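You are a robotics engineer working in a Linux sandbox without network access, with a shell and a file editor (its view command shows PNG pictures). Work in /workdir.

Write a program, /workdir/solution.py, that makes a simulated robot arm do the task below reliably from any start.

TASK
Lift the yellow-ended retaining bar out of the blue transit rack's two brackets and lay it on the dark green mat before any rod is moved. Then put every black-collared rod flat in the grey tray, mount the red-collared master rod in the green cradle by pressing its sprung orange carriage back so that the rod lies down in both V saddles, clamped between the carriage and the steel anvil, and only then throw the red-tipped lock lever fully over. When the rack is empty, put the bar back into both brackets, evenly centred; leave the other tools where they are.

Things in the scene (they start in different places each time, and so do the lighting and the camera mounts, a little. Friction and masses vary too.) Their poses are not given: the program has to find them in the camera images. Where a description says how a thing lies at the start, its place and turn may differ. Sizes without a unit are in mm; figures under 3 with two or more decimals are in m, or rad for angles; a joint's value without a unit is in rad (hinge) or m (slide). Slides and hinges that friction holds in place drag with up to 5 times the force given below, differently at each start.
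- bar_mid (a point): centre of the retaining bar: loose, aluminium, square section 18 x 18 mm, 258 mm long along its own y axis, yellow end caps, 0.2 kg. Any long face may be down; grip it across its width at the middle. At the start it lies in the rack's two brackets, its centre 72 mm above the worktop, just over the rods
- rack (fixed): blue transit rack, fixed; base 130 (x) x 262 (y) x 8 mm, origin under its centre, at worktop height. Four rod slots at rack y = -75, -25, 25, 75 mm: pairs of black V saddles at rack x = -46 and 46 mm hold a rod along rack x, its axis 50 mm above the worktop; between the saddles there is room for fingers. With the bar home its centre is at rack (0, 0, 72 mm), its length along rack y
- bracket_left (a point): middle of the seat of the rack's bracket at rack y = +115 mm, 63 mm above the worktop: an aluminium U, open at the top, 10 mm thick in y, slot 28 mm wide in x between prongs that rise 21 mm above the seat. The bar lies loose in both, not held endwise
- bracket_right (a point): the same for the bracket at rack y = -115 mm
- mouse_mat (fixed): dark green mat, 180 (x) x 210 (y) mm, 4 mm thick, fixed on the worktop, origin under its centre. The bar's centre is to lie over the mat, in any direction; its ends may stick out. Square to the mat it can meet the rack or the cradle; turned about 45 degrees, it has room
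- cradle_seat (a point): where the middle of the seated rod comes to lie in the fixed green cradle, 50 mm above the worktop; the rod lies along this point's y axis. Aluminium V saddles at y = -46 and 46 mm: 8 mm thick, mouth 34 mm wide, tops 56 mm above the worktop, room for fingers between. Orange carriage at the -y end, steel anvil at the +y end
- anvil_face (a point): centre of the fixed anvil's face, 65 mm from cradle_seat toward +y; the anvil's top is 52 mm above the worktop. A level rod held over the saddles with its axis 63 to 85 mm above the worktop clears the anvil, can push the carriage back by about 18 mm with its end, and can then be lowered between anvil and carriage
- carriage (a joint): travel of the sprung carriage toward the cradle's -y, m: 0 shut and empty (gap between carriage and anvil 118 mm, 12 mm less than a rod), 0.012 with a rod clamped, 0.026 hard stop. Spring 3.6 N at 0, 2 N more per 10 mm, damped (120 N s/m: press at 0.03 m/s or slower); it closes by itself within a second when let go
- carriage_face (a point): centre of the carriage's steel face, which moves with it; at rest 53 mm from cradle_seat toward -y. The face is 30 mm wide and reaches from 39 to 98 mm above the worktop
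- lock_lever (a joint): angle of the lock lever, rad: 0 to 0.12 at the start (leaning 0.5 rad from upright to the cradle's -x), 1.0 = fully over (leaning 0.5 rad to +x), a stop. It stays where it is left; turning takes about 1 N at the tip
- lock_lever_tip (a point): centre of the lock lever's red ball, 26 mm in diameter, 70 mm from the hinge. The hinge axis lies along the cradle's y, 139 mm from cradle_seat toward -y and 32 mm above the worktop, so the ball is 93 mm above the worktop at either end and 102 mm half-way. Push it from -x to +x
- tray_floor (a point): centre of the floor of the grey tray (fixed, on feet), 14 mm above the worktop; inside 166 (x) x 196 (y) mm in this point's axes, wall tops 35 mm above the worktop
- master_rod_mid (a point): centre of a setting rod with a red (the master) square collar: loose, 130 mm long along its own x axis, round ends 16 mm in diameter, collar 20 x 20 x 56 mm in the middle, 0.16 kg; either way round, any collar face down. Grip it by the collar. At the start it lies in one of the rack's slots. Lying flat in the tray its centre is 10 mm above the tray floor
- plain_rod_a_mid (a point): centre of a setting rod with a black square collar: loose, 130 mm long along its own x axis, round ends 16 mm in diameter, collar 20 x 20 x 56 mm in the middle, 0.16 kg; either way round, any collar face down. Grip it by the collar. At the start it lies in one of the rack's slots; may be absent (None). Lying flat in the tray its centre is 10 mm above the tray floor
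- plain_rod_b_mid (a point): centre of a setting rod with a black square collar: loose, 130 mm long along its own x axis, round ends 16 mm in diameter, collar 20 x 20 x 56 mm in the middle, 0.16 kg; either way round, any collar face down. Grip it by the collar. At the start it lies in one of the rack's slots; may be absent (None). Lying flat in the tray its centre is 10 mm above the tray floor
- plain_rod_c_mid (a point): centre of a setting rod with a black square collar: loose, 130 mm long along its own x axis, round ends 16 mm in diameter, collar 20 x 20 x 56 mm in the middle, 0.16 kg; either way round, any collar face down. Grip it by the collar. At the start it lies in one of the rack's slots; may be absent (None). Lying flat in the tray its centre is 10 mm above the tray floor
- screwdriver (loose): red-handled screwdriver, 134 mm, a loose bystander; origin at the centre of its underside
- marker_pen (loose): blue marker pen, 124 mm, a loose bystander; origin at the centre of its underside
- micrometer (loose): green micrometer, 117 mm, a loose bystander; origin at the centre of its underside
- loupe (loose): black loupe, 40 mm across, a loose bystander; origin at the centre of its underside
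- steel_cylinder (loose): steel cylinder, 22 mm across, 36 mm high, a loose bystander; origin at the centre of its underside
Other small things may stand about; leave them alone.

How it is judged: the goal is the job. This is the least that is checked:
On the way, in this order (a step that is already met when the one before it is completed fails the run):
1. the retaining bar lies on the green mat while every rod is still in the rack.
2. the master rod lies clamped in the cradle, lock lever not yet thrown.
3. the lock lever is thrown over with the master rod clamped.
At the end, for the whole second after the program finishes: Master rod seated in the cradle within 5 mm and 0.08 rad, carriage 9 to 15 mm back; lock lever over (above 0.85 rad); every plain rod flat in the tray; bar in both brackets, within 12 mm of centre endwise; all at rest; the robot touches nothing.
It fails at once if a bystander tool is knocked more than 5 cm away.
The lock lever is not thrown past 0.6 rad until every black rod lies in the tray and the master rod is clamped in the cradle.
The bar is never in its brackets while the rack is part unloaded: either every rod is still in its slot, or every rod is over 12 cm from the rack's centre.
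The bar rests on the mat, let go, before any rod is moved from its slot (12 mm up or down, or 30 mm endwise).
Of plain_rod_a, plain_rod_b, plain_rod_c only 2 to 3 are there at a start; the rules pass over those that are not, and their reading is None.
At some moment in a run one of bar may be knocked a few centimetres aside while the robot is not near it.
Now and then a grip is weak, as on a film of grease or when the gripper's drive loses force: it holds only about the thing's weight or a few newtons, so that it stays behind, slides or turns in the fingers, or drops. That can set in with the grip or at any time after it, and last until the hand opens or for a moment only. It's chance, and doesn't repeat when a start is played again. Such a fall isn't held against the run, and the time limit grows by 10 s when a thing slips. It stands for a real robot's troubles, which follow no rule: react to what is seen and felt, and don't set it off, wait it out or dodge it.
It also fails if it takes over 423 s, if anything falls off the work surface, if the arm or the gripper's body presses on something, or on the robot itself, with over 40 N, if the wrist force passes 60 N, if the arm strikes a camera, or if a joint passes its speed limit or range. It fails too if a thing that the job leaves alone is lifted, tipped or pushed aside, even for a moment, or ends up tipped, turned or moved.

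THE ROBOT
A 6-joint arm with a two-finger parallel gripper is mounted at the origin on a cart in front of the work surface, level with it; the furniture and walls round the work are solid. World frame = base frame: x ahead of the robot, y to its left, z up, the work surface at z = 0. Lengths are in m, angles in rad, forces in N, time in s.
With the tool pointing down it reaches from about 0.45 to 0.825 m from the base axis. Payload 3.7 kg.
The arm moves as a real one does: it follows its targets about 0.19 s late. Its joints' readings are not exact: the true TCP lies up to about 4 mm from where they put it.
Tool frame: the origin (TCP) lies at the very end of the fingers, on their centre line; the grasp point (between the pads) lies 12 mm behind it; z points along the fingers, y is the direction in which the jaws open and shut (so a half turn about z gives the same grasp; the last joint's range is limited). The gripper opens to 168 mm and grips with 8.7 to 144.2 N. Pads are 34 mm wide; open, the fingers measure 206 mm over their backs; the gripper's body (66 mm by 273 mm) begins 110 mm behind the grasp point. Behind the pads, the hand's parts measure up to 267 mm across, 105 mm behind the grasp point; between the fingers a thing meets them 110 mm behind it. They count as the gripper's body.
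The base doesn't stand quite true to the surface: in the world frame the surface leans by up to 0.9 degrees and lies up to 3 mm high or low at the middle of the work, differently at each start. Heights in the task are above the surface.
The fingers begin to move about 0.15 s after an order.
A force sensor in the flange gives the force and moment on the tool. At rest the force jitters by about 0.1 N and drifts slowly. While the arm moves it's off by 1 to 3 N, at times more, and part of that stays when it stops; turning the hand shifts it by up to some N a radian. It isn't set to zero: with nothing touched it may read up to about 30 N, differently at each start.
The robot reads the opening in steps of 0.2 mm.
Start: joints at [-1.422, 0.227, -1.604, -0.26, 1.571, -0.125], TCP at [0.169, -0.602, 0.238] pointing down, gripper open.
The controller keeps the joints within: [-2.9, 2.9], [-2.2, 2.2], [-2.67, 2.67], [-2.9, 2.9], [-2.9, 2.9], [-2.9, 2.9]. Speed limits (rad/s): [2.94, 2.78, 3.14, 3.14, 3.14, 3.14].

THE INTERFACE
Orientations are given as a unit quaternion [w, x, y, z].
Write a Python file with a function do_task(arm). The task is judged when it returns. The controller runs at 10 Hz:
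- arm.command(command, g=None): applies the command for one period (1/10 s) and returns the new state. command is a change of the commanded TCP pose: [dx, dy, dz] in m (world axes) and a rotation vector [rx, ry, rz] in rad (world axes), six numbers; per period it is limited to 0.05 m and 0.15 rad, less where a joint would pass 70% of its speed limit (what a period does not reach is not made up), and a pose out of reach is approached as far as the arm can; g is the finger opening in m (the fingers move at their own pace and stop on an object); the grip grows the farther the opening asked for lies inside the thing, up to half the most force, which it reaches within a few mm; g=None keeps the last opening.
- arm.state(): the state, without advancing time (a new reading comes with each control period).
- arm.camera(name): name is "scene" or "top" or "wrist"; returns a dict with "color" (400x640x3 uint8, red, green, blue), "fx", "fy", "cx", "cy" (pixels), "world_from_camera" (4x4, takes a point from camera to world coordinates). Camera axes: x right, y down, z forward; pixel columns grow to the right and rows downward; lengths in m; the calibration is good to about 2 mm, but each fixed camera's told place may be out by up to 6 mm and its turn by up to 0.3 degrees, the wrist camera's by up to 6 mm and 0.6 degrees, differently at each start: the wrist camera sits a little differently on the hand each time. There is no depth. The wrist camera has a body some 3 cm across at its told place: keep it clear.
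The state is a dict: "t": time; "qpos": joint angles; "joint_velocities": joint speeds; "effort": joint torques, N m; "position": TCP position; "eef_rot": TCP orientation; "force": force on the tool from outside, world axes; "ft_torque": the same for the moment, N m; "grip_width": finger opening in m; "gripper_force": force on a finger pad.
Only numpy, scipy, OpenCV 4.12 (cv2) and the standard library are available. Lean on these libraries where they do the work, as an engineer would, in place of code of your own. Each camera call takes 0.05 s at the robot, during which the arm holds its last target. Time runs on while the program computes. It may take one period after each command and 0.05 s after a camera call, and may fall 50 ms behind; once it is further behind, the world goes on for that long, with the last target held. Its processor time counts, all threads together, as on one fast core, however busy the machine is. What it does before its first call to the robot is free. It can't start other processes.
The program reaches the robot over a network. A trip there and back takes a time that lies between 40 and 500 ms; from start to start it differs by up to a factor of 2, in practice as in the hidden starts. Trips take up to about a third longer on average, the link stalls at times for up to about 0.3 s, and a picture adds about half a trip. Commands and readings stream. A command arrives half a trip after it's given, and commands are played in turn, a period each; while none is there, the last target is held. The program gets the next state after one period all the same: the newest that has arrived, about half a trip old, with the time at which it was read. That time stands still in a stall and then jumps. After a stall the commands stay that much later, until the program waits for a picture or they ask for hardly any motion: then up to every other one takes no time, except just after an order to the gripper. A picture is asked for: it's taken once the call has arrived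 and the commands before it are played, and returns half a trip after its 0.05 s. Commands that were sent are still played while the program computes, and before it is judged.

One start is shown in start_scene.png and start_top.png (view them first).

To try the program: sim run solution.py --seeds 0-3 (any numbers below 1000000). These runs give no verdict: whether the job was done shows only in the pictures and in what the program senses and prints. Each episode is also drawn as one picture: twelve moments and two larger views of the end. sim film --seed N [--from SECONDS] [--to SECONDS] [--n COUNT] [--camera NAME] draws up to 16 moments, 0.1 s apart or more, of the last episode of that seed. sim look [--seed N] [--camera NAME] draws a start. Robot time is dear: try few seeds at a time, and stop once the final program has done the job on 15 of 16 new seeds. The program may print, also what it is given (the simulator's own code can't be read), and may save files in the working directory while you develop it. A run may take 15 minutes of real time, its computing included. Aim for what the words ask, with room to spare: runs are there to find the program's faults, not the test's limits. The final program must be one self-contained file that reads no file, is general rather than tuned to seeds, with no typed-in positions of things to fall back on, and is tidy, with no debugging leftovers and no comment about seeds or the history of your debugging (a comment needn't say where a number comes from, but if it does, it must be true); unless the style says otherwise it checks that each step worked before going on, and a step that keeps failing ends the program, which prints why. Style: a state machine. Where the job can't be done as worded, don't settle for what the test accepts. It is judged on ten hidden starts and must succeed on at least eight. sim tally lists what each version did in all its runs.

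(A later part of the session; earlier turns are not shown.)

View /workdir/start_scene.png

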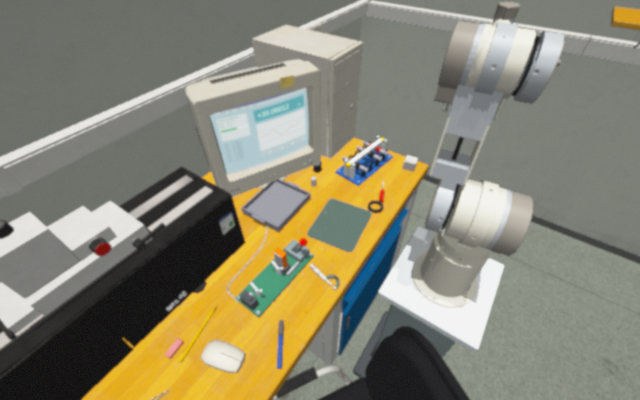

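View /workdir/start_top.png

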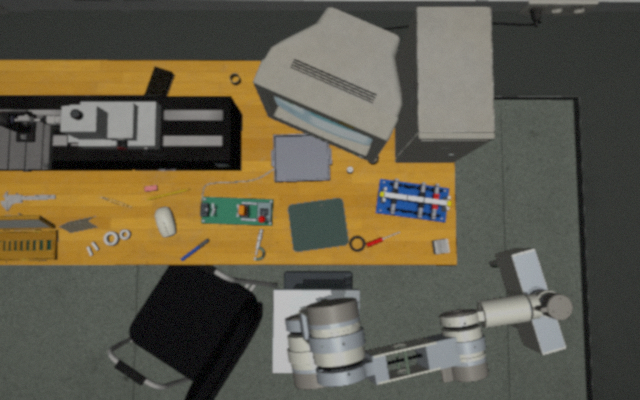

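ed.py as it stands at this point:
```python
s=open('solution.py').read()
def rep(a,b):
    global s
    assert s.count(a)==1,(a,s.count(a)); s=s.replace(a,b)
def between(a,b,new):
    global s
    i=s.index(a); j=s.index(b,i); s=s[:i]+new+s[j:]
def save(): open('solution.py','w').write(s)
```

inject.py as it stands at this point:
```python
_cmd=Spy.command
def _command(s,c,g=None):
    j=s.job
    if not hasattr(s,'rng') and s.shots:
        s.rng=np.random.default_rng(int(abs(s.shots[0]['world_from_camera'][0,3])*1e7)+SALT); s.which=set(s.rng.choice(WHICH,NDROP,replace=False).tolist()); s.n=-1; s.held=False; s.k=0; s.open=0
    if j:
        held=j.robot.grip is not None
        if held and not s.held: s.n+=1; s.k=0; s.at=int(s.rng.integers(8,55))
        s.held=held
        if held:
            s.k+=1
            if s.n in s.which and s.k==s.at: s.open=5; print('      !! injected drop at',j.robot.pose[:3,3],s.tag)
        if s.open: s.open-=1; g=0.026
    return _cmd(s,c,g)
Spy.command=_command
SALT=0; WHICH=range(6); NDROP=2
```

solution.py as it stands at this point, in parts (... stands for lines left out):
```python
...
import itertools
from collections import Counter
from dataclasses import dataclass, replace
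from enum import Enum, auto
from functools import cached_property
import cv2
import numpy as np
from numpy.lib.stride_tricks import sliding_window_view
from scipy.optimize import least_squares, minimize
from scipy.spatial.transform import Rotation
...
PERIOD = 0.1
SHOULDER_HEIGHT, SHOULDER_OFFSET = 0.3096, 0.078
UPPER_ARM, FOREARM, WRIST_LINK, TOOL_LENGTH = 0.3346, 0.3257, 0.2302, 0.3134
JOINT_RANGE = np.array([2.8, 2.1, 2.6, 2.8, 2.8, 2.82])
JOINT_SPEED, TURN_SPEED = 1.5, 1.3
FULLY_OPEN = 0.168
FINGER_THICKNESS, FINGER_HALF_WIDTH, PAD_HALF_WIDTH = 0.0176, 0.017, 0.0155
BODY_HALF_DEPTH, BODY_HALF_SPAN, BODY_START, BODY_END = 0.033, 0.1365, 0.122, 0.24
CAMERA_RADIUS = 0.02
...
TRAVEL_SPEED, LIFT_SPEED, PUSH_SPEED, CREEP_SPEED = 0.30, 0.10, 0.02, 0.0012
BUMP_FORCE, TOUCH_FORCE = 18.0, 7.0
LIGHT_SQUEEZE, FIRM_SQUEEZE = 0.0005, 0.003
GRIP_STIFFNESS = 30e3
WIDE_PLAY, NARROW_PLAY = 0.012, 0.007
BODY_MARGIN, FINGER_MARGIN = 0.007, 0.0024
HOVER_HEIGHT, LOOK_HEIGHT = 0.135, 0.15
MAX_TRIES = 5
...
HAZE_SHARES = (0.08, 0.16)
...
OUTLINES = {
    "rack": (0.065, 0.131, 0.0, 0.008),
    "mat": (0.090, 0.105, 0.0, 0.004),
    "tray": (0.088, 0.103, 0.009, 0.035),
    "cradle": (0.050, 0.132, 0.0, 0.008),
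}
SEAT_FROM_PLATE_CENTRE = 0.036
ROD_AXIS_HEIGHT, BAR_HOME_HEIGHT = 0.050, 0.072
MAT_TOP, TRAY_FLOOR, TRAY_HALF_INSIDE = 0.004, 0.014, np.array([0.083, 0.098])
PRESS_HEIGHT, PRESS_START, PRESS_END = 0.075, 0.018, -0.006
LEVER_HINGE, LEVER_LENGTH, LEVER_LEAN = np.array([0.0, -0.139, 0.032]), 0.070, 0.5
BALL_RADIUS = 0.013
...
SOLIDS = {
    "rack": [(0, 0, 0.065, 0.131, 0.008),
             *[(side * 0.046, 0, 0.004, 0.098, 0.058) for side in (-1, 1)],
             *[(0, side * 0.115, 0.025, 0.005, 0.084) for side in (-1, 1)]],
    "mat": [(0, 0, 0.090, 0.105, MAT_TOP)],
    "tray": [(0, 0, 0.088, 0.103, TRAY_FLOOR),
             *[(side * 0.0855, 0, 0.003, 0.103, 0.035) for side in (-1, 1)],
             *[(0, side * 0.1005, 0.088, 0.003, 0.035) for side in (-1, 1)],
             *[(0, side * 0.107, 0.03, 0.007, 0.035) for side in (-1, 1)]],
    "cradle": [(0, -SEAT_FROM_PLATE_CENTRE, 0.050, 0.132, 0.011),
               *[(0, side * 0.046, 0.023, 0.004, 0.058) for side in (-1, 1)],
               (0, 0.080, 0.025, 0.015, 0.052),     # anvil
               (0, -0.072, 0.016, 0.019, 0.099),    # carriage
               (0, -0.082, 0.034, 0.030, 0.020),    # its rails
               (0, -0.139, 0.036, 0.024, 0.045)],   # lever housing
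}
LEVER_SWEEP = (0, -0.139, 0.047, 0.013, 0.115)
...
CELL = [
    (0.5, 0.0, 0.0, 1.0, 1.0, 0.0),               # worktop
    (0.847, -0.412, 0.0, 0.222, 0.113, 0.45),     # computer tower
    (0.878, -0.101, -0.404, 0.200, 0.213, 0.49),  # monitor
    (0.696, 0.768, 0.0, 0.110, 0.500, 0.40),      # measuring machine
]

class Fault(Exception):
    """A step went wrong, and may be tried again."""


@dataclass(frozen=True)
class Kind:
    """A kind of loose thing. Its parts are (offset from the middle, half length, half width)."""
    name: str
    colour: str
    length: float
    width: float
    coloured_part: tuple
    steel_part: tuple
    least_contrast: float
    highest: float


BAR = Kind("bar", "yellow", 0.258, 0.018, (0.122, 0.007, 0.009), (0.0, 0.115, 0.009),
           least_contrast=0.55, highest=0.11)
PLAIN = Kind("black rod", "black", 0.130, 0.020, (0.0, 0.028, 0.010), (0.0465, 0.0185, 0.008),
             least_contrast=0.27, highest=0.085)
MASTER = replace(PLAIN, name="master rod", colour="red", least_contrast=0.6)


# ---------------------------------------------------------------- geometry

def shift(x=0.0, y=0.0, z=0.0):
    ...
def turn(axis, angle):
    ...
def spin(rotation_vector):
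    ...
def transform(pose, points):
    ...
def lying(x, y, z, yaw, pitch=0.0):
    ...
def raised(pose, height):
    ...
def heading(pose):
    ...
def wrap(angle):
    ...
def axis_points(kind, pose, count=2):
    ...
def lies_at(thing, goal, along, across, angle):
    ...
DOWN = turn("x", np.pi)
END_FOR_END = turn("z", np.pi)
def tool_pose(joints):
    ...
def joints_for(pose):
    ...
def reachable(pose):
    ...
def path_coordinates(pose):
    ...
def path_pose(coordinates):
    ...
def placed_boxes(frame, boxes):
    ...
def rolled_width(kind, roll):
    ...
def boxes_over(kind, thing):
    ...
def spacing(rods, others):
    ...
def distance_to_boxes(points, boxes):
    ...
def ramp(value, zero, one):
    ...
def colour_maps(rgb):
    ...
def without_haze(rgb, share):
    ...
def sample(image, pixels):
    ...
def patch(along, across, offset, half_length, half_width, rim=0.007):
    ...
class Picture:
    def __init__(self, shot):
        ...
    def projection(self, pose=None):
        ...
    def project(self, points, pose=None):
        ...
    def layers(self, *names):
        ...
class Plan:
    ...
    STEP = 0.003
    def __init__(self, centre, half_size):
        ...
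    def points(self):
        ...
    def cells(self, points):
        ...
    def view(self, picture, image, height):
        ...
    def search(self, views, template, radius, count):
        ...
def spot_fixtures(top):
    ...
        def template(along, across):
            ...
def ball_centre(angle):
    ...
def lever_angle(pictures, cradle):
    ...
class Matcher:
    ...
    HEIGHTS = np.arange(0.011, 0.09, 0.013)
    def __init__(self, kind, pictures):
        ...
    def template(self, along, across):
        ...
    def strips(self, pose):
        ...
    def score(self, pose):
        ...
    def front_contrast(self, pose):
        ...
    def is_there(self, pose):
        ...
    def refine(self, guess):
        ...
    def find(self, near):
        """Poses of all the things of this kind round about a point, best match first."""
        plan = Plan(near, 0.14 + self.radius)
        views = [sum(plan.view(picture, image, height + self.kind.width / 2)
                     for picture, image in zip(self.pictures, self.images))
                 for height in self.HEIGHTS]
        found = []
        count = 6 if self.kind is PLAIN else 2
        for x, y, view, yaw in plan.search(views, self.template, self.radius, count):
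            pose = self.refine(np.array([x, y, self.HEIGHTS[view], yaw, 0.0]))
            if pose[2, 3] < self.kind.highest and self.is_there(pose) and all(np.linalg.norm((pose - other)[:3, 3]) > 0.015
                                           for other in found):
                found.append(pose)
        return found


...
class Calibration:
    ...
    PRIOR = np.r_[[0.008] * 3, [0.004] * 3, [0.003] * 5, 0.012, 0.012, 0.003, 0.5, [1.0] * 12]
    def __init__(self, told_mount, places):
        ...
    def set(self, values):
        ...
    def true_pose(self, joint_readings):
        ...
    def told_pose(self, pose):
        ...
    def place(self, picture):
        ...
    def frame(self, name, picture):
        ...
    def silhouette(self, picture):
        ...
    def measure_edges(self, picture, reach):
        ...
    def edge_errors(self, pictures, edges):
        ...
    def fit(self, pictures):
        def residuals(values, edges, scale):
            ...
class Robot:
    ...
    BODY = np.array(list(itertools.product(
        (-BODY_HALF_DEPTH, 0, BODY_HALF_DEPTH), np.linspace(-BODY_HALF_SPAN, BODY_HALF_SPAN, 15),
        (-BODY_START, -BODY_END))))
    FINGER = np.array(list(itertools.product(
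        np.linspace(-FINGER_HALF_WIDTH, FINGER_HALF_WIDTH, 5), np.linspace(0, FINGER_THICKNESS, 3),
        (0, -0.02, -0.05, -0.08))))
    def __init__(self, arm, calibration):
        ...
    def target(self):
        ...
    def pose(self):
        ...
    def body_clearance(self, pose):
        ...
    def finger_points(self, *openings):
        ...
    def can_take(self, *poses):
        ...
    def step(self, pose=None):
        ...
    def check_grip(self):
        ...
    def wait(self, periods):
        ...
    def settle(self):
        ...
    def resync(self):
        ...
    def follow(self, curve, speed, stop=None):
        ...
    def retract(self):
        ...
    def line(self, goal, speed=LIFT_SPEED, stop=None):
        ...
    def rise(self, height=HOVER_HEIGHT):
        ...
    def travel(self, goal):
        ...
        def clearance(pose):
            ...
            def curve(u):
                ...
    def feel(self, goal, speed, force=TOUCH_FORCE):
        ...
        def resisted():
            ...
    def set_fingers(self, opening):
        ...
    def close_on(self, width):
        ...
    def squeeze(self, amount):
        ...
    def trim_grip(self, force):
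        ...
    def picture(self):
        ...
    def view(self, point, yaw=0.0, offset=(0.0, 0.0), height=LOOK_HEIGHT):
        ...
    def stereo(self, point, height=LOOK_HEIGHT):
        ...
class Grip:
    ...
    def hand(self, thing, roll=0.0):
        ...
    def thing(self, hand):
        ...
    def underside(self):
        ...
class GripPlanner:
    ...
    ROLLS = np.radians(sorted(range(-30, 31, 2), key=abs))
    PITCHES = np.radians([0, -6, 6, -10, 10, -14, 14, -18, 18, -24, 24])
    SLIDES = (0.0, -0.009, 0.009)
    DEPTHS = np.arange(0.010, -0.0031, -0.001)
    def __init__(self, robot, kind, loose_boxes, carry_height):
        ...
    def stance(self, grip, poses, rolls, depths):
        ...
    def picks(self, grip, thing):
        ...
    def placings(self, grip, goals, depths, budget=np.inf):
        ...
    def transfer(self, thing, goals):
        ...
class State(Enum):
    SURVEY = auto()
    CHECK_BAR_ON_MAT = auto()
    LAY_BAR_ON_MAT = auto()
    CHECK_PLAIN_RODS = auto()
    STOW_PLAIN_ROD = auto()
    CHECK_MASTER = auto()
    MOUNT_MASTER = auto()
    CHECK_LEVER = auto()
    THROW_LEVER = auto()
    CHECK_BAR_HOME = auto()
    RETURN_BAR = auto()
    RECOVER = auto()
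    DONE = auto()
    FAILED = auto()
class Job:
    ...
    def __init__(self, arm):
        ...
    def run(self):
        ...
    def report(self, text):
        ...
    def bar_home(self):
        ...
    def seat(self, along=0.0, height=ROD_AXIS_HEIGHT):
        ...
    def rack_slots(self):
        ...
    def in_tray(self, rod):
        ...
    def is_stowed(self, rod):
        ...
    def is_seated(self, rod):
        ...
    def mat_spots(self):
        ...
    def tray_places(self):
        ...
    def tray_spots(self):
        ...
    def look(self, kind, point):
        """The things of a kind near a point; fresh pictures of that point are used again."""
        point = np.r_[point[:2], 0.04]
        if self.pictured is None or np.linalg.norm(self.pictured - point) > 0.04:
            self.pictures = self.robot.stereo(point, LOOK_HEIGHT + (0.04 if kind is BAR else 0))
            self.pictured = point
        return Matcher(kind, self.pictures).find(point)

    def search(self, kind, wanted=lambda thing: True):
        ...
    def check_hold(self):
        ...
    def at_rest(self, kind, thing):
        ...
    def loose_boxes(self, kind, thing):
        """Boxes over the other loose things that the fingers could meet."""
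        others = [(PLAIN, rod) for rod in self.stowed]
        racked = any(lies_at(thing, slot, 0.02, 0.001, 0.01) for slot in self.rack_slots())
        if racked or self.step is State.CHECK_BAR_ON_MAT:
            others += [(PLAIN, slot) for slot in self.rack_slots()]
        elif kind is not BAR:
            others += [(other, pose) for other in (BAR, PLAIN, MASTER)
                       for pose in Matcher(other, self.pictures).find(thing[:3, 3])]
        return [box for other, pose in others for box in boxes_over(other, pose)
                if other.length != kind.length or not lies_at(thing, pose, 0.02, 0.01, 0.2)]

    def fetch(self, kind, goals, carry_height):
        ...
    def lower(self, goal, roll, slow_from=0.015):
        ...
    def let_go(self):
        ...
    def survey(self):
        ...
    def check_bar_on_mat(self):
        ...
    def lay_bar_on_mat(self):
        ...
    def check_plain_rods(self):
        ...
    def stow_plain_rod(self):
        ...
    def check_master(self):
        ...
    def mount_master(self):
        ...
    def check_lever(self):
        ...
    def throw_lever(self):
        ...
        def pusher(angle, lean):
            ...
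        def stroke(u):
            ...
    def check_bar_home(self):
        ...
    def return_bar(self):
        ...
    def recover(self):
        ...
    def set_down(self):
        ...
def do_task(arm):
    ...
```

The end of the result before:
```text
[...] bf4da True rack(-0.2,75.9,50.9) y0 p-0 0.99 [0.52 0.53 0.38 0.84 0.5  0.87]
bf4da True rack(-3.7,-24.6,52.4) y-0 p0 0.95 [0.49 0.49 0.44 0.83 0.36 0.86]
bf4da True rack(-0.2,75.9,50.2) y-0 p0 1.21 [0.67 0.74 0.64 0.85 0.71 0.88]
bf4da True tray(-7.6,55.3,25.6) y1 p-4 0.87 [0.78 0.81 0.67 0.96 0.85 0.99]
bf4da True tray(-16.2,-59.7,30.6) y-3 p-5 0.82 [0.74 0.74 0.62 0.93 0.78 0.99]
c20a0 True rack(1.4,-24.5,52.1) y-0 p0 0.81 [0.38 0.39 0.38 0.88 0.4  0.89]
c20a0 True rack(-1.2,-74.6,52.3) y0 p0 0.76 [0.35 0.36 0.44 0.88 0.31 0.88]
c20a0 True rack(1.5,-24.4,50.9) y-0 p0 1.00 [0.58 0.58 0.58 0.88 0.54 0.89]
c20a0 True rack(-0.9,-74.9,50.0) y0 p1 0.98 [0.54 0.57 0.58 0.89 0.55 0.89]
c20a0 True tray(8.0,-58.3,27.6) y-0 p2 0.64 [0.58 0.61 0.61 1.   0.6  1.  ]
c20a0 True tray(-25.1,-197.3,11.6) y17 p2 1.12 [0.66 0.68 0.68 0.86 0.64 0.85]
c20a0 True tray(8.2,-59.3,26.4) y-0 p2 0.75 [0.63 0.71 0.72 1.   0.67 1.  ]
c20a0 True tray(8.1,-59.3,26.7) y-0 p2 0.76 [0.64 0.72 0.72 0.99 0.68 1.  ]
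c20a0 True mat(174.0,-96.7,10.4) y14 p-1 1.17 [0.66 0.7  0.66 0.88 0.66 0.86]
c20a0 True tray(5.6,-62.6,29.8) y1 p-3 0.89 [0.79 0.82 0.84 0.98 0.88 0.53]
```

```bash
cd /workdir; cat > e.py <<'E'
from ed import *
rep("least_contrast=0.27","least_contrast=0.32")
rep('''        count = 6 if self.kind is PLAIN else 2
''','''        count = 6 if self.kind is PLAIN else 3
''')
rep('''            if pose[2, 3] < self.kind.highest and self.is_there(pose) and all(np.linalg.norm((pose - other)[:3, 3]) > 0.015
                                           for other in found):
                found.append(pose)
''','''            is_new = all(np.linalg.norm((pose - other)[:3, 3]) > 0.015 for other in found)
            if is_new and 0 < pose[2, 3] < self.kind.highest and self.is_there(pose):
                found.append(pose)
''')
rep('''        return Matcher(kind, self.pictures).find(point)

''','''        return self.matches(kind, point)

    def matches(self, kind, point):
        """What the last pictures show, leaving out matches in mid-air and on the lever's ball."""
        lever = placed_boxes(self.cradle, [LEVER_SWEEP])
        return [thing for thing in Matcher(kind, self.pictures).find(point)
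                if distance_to_boxes(axis_points(kind, thing, 15), self.robot.obstacles) < 0.045
                and distance_to_boxes(thing[None, :3, 3], lever) > 0.005]

''')
rep("for pose in Matcher(other, self.pictures).find(thing[:3, 3])]","for pose in self.matches(other, thing[:3, 3])]")
rep('''    """A kind of loose thing. Its parts are (offset from the middle, half length, half width)."""''','''    """A kind of loose thing. Its parts are (offset from the middle, half length, half width).

    A match in the pictures needs least_contrast in its colour, and its middle below highest.
    """''')
save()
E
python e.py; cat mc.py
```

```bash
cd /workdir; cat solution.py hook.py inject.py > dev.py; sed -i 's/^SALT=0; WHICH=range(6); NDROP=2/SALT=1; WHICH=range(6); NDROP=1/' dev.py; time sim run dev.py --seeds 14,1 2>&1 | cut -c1-170
```

```text
import sys,time,pickle
from u import *
import solution as S
from solution import *
d=load('68b4e')
class Arm:
    def __init__(s):
        s.T=tool_pose(np.array([-1.422,.227,-1.604,-.26,1.571,-.125]));s.w=.168;s.t=0;s.size=None;s.maxq=0;s.q=joints_for(s.T)
    def state(s): return dict(t=s.t,qpos=s.q,joint_velocities=np.zeros(6),force=np.zeros(3),grip_width=s.w,gripper_force=20. if s.size and s.w<=s.size else 0.)
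    def command(s,c,g):
        assert np.linalg.norm(c[:3])<.05 and np.linalg.norm(c[3:])<.15,c
        s.T[:3,:3]=spin(c[3:])[:3,:3]@s.T[:3,:3];s.T[:3,3]+=c[:3];q=joints_for(s.T);s.maxq=max(s.maxq,abs(q-s.q).max());s.q=q;s.t+=.1
        s.w+=np.clip(g-s.w,-.015,.015)
        if s.size:s.w=max(s.w,s.size)
        return s.state()
    def camera(s,k): return d['shots'][0 if k=='top' else 1]
S.Robot.picture=lambda r:None
S.Job.check_hold=lambda j:0
S.Job.report=lambda j,t:None
S.Matcher=type('M',(),dict(__init__=lambda *a:None,front_contrast=lambda *a:1,find=lambda *a:[]))
S.spot_fixtures=lambda t:dict(d['rough'])
S.Calibration.fit=lambda *a:None
tr=GripPlanner.transfer;info=[]
def tr2(p,a,b):
    t=time.process_time();r=tr(p,a,b);info.append(f"{p.kind.name[:3]} p{np.degrees(r[0].pitch):.0f} d{r[0].depth*1e3:.0f} r{np.degrees(r[3]):.0f} y{np.degrees(heading(r[2][-1])):.0f} {time.process_time()-t:.1f}s");p.robot.arm.size=p.kind.width;tr2.last=r[2][-1];return r
GripPlanner.transfer=tr2
tv=Robot.travel
def tv2(r,g):
    try: tv(r,g)
    except Fault: print("   way",path_coordinates(r.target),path_coordinates(g),r.body_clearance(r.target),r.body_clearance(g),r.grip is not None);raise
Robot.travel=tv2
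for seed in range(int(sys.argv[1]),int(sys.argv[2])):
    g=np.random.default_rng(seed);info.clear()
    U=lambda a,b:a+(b-a)*g.beta(.6,.6)
    while 1:
        d['rough']=dict(rack=np.array([U(.44,.525),U(-.38,-.26),U(-.18,.18)]),mat=d['rough']['mat'],tray=np.array([U(.575,.645),U(.02,.14),U(-.18,.18)]),cradle=np.array([U(.37,.47),U(.255,.37),U(-.18,.18)]))
        x,y,a=d['rough']['tray'];C=transform(lying(x,y,0,a),[(.088*i,.103*k,.03) for i in(-1,1) for k in(-1,1)])
        if distance_to_boxes(C,np.array(CELL[1:]))>-.035:break
    a=Arm();j=Job(a);j.calibration.told_mount=d['mount'];j.calibration.set(j.calibration.start);st='survey'
    try:
        j.survey();j.step=State.CHECK_BAR_ON_MAT;j.thing=j.bar_home();st='bar';j.lay_bar_on_mat();bar=tr2.last;a.size=None;j.robot.stereo(np.r_[bar[:2,3],.04],.19)
        j.plain_count=3;t0=time.process_time();n=len(j.tray_places);j.tray_spots();info.append(f"[{n} {time.process_time()-t0:.1f}s]");sl=j.rack_slots();m=g.integers(4);j.step=State.CHECK_PLAIN_RODS
        for k in range(4):
            if k==m:continue
            st=f'rod{k}';j.robot.stereo(np.r_[j.rack[:2,3],.04]);j.thing=sl[k];j.stow_plain_rod();j.stowed.append(tr2.last@shift(0,g.normal()*.001));a.size=None;j.robot.stereo(np.r_[j.tray[:2,3],.04])
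        st='master';j.robot.stereo(np.r_[j.rack[:2,3],.04]);j.thing=sl[m];j.mount_master();a.size=None;j.robot.stereo(np.r_[j.cradle[:2,3],.04])
        st='lever';j.throw_lever();j.robot.stereo(np.r_[j.cradle[:2,3],.04])
        st='back';j.step=State.CHECK_BAR_HOME;j.thing=bar@turn('z',(an:=g.uniform(0,6.3)))@shift(.065)@turn('z',g.uniform(-.3,.3)-an);j.robot.stereo(np.r_[bar[:2,3],.04],.19);j.return_bar();a.size=None;j.robot.stereo(np.r_[j.rack[:2,3],.04],.19);res='ok'
    except Fault as f: res=f'FAIL {st} {f} '+str({k:np.round(v,3).tolist() for k,v in d['rough'].items() if k!='mat'})
    print(seed,res,round(a.t),round(a.maxq,2),' | '.join(info),flush=True)
```

```text
seed 14: ran (356.97 s, 28.07 s of it while the program computed)
  peaks (forces smoothed over 0.04 s; joint_speed as a share of its limit): {'wrist_N': 53.42, 'joint_speed': 0.43}
  printed:
    d/r_42de6
       2.7 s  SURVEY
          cal [ -1.1639   5.1086   0.6545  -2.1664  -3.1591  -0.0964  -1.3081   4.5771   1.3619  -2.5816   5.8173   4.236    6.5206   0.3867 270.7656] 
          [ 0.5007 -0.2856  0.082   0.3922 -0.0071  0.1341  0.6302  0.0562  0.0236  0.3913  0.3497 -0.0796]
      31.4 s  CHECK_BAR_ON_MAT
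          see bar rack (4.7,-33.0,69.8) yaw -90.8 pitch 1.2 score 1.39
      31.4 s  LAY_BAR_ON_MAT
          plan: hand yaw -86 tilt 14 slide 0.0 goal (422.2,-7.1,13.0) yaw -110.0 pitch 0.0
          closed w 18.8 f 57
          pitch 0 depth -1.0 goalroll 0 w 18.8 f 68
          lowered to 0.6 f 18
      56.3 s  CHECK_BAR_ON_MAT
          see bar mat (27.0,-2.8,12.1) yaw 61.8 pitch 0.4 score 1.19
      62.6 s  CHECK_PLAIN_RODS
          see black rod rack (-2.8,25.2,51.1) yaw -0.1 pitch 0.3 score 1.29
          see black rod rack (-3.0,75.8,49.2) yaw -0.2 pitch 0.9 score 1.28
          see black rod rack (2.5,-24.9,51.6) yaw 0.1 pitch 0.9 score 1.17
      69.7 s  STOW_PLAIN_ROD
          plan: hand yaw 5 tilt 0 slide 0.0 goal (620.8,116.0,24.0) yaw 1.3 pitch 0.0
          closed w 20.0 f 19
          pitch 0 depth 7.0 goalroll 0 w 19.8 f 72
          lowered to 0.6 f 8
      92.7 s  CHECK_PLAIN_RODS
          see black rod tray (-8.5,59.2,29.1) yaw 0.5 pitch -3.3 score 0.71
          see black rod rack (-2.8,25.1,51.0) yaw -0.1 pitch 0.4 score 1.29
          see black rod rack (2.4,-24.9,51.6) yaw 0.1 pitch 0.8 score 1.17
     104.4 s  STOW_PLAIN_ROD
          plan: hand yaw 5 tilt 6 slide 0.0 goal (622.0,66.0,24.0) yaw 1.3 pitch 0.0
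          closed w 20.0 f 18
          pitch -6 depth 5.0 goalroll 0 w 19.8 f 72
          lowered to 1.0 f 9
     126.7 s  CHECK_PLAIN_RODS
          see black rod tray (-8.4,9.7,28.5) yaw -0.3 pitch -2.8 score 0.71
          see black rod tray (-8.5,59.3,29.0) yaw 0.6 pitch -3.8 score 0.71
          see black rod rack (2.5,-24.9,51.6) yaw 0.1 pitch 0.7 score 1.18
     138.6 s  STOW_PLAIN_ROD
          plan: hand yaw 5 tilt 10 slide 0.0 goal (623.0,21.0,24.0) yaw 1.3 pitch 0.0
          closed w 20.0 f 18
          pitch -10 depth 4.0 goalroll 0 w 19.8 f 72
          lowered to 0.6 f 9
     161.8 s  CHECK_PLAIN_RODS
          see black rod tray (-8.4,9.7,28.2) yaw -0.3 pitch -2.7 score 0.71
          see black rod tray (-8.4,59.4,28.6) yaw 0.6 pitch -3.5 score 0.71
          see black rod tray (-7.8,-35.0,27.4) yaw -0.1 pitch -1.2 score 0.67
     174.0 s  CHECK_MASTER
          see master rod rack (-0.6,-75.4,52.2) yaw -0.0 pitch 0.7 score 1.33
     174.0 s  MOUNT_MASTER
          plan: hand yaw 5 tilt 6 slide 0.0 goal (393.7,379.6,50.0) yaw 85.4 pitch 0.0
          closed w 20.0 f 19
          pitch -6 depth 10.0 goalroll 0 w 19.8 f 72
          slide 1.0
          slide 0.0
     210.0 s  CHECK_MASTER
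          see master rod seat (-0.4,-0.6,50.4) yaw 89.9 pitch -0.2 score 1.19
          see master rod seat (-30.0,-140.9,79.8) yaw 74.2 pitch 30.3 score 0.94
     215.4 s  CHECK_LEVER
          see master rod seat (-0.4,-0.6,50.4) yaw 90.0 pitch -0.2 score 1.19
          see master rod seat (-30.3,-142.6,76.8) yaw 74.1 pitch 29.9 score 0.93
          lever 0.05
     215.4 s  THROW_LEVER
     232.6 s  CHECK_LEVER
          see master rod seat (-0.4,-0.6,50.2) yaw 90.0 pitch -0.3 score 1.19
          lever 0.98
     237.5 s  CHECK_BAR_HOME
          see bar mat (27.0,-2.7,11.8) yaw 61.9 pitch 0.1 score 1.19
     245.0 s  RETURN_BAR
          plan: hand yaw 70 tilt 0 slide 0.0 goal (500.7,-285.6,72.0) yaw 94.7 pitch 0.0
          closed w 17.8 f 18
          !! injected drop at [ 0.4228 -0.0185  0.119 ] /return_bar/fetch/travel
     261.9 s  the bar slipped out of the fingers
     261.9 s  RECOVER
     263.3 s  CHECK_BAR_HOME
          see bar mat (-76.2,-138.5,20.0) yaw 65.7 pitch -2.2 score 1.29
     285.7 s  RETURN_BAR
          plan: hand yaw 73 tilt 8 slide 0.0 goal (500.7,-285.6,72.0) yaw 94.7 pitch 0.0
     295.1 s  the fingers cannot get down beside the bar
     295.1 s  RECOVER
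     297.1 s  CHECK_BAR_HOME
          see bar mat (-75.6,-138.3,20.4) yaw 65.9 pitch -2.8 score 1.33
     302.3 s  RETURN_BAR
          plan: hand yaw 73 tilt 8 slide 0.0 goal (500.7,-285.6,72.0) yaw 94.7 pitch 0.0
     312.1 s  the fingers cannot get down beside the bar
     312.1 s  RECOVER
     314.1 s  CHECK_BAR_HOME
          see bar mat (-75.7,-138.5,20.4) yaw 65.9 pitch -2.4 score 1.33
     319.6 s  RETURN_BAR
          plan: hand yaw 73 tilt 8 slide 0.0 goal (500.7,-285.6,72.0) yaw 94.7 pitch 0.0
     329.2 s  the fingers cannot get down beside the bar
     329.2 s  RECOVER
     331.3 s  CHECK_BAR_HOME
          see bar mat (-75.5,-138.0,20.5) yaw 66.0 pitch -3.3 score 1.33
     336.8 s  RETURN_BAR
          plan: hand yaw 73 tilt 9 slide 0.0 goal (500.7,-285.6,72.0) yaw 94.7 pitch 0.0
     346.3 s  the fingers cannot get down beside the bar
     346.3 s  RECOVER
     348.3 s  CHECK_BAR_HOME
          see bar mat (-75.9,-138.9,20.2) yaw 65.9 pitch -1.7 score 1.33
     353.6 s  giving up, CHECK_BAR_HOME keeps failing: the bar does not lie centred in both brackets
     353.6 s  FAILED
seed 1: stopped at 163.29 s: the force at the wrist passed 60 N (163.29 s, 11.5 s of it while the program computed)
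  peaks (forces smoothed over 0.04 s; joint_speed as a share of its limit): {'wrist_N': 60.15, 'joint_speed': 0.46}
  printed:
    d/r_c20a0
       2.6 s  SURVEY
          cal [  3.5101   3.3754   3.8683   3.2994  -2.2323  -0.3684  -3.7573   3.0663   1.3308  -2.0195   5.8046   0.4379  -9.8368   0.2464 274.7474] 
          [ 0.4735 -0.3475  0.1283  0.3921 -0.007   0.1343  0.587   0.1203  0.0838  0.4315  0.3066  0.1829]
      27.4 s  CHECK_BAR_ON_MAT
          see bar rack (-0.0,-0.6,71.0) yaw -89.9 pitch -0.1 score 1.31
      27.4 s  LAY_BAR_ON_MAT
          plan: hand yaw -83 tilt 0 slide 0.0 goal (407.1,-7.0,13.0) yaw -80.0 pitch 0.0
          closed w 17.8 f 18
          pitch 0 depth 5.0 goalroll -2 w 17.7 f 72
          lowered to 0.9 f 8
      51.3 s  CHECK_BAR_ON_MAT
          see bar mat (-12.1,-14.2,11.6) yaw -93.3 pitch -0.2 score 1.17
      56.5 s  CHECK_PLAIN_RODS
          see black rod rack (1.6,-24.4,50.9) yaw 0.0 pitch 0.3 score 1.00
          see black rod rack (-0.9,-74.9,50.0) yaw 0.2 pitch 0.8 score 0.98
      63.5 s  STOW_PLAIN_ROD
          plan: hand yaw 7 tilt 0 slide 0.0 goal (600.0,61.2,24.0) yaw 4.8 pitch 0.0
          closed w 20.0 f 19
          pitch 0 depth 7.0 goalroll 0 w 19.8 f 72
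          lowered to 0.8 f 10
      85.8 s  CHECK_PLAIN_RODS
          see black rod tray (8.4,-58.4,27.1) yaw -0.2 pitch 1.4 score 0.65
          see black rod rack (-0.9,-74.8,50.1) yaw 0.2 pitch 0.8 score 0.99
      98.0 s  STOW_PLAIN_ROD
          plan: hand yaw 7 tilt 0 slide 0.0 goal (579.4,114.6,24.0) yaw 4.8 pitch 0.0
          closed w 20.0 f 19
          pitch 0 depth 7.0 goalroll 0 w 19.8 f 72
          lowered to 0.7 f 9
     120.7 s  CHECK_PLAIN_RODS
          see black rod tray (-8.4,-4.2,26.3) yaw -0.1 pitch -1.3 score 0.71
          see black rod tray (8.4,-58.4,27.3) yaw 0.1 pitch 1.6 score 0.64
     132.7 s  CHECK_MASTER
          see master rod rack (-3.1,75.9,50.7) yaw -0.1 pitch 0.9 score 1.34
     132.7 s  MOUNT_MASTER
          plan: hand yaw 7 tilt 0 slide 0.0 goal (426.0,336.1,50.0) yaw -79.5 pitch 0.0
          closed w 20.0 f 20
          pitch 0 depth 10.0 goalroll 0 w 19.8 f 72
          slide 2.0
          slide 0.5
seed 1 drawn, picture: /workdir/pics/film_16_1.png
seed 14 drawn, picture: /workdir/pics/film_16_14.png
2 run

real	9m45.402s
user	0m0.016s
sys	0m0.017s
```

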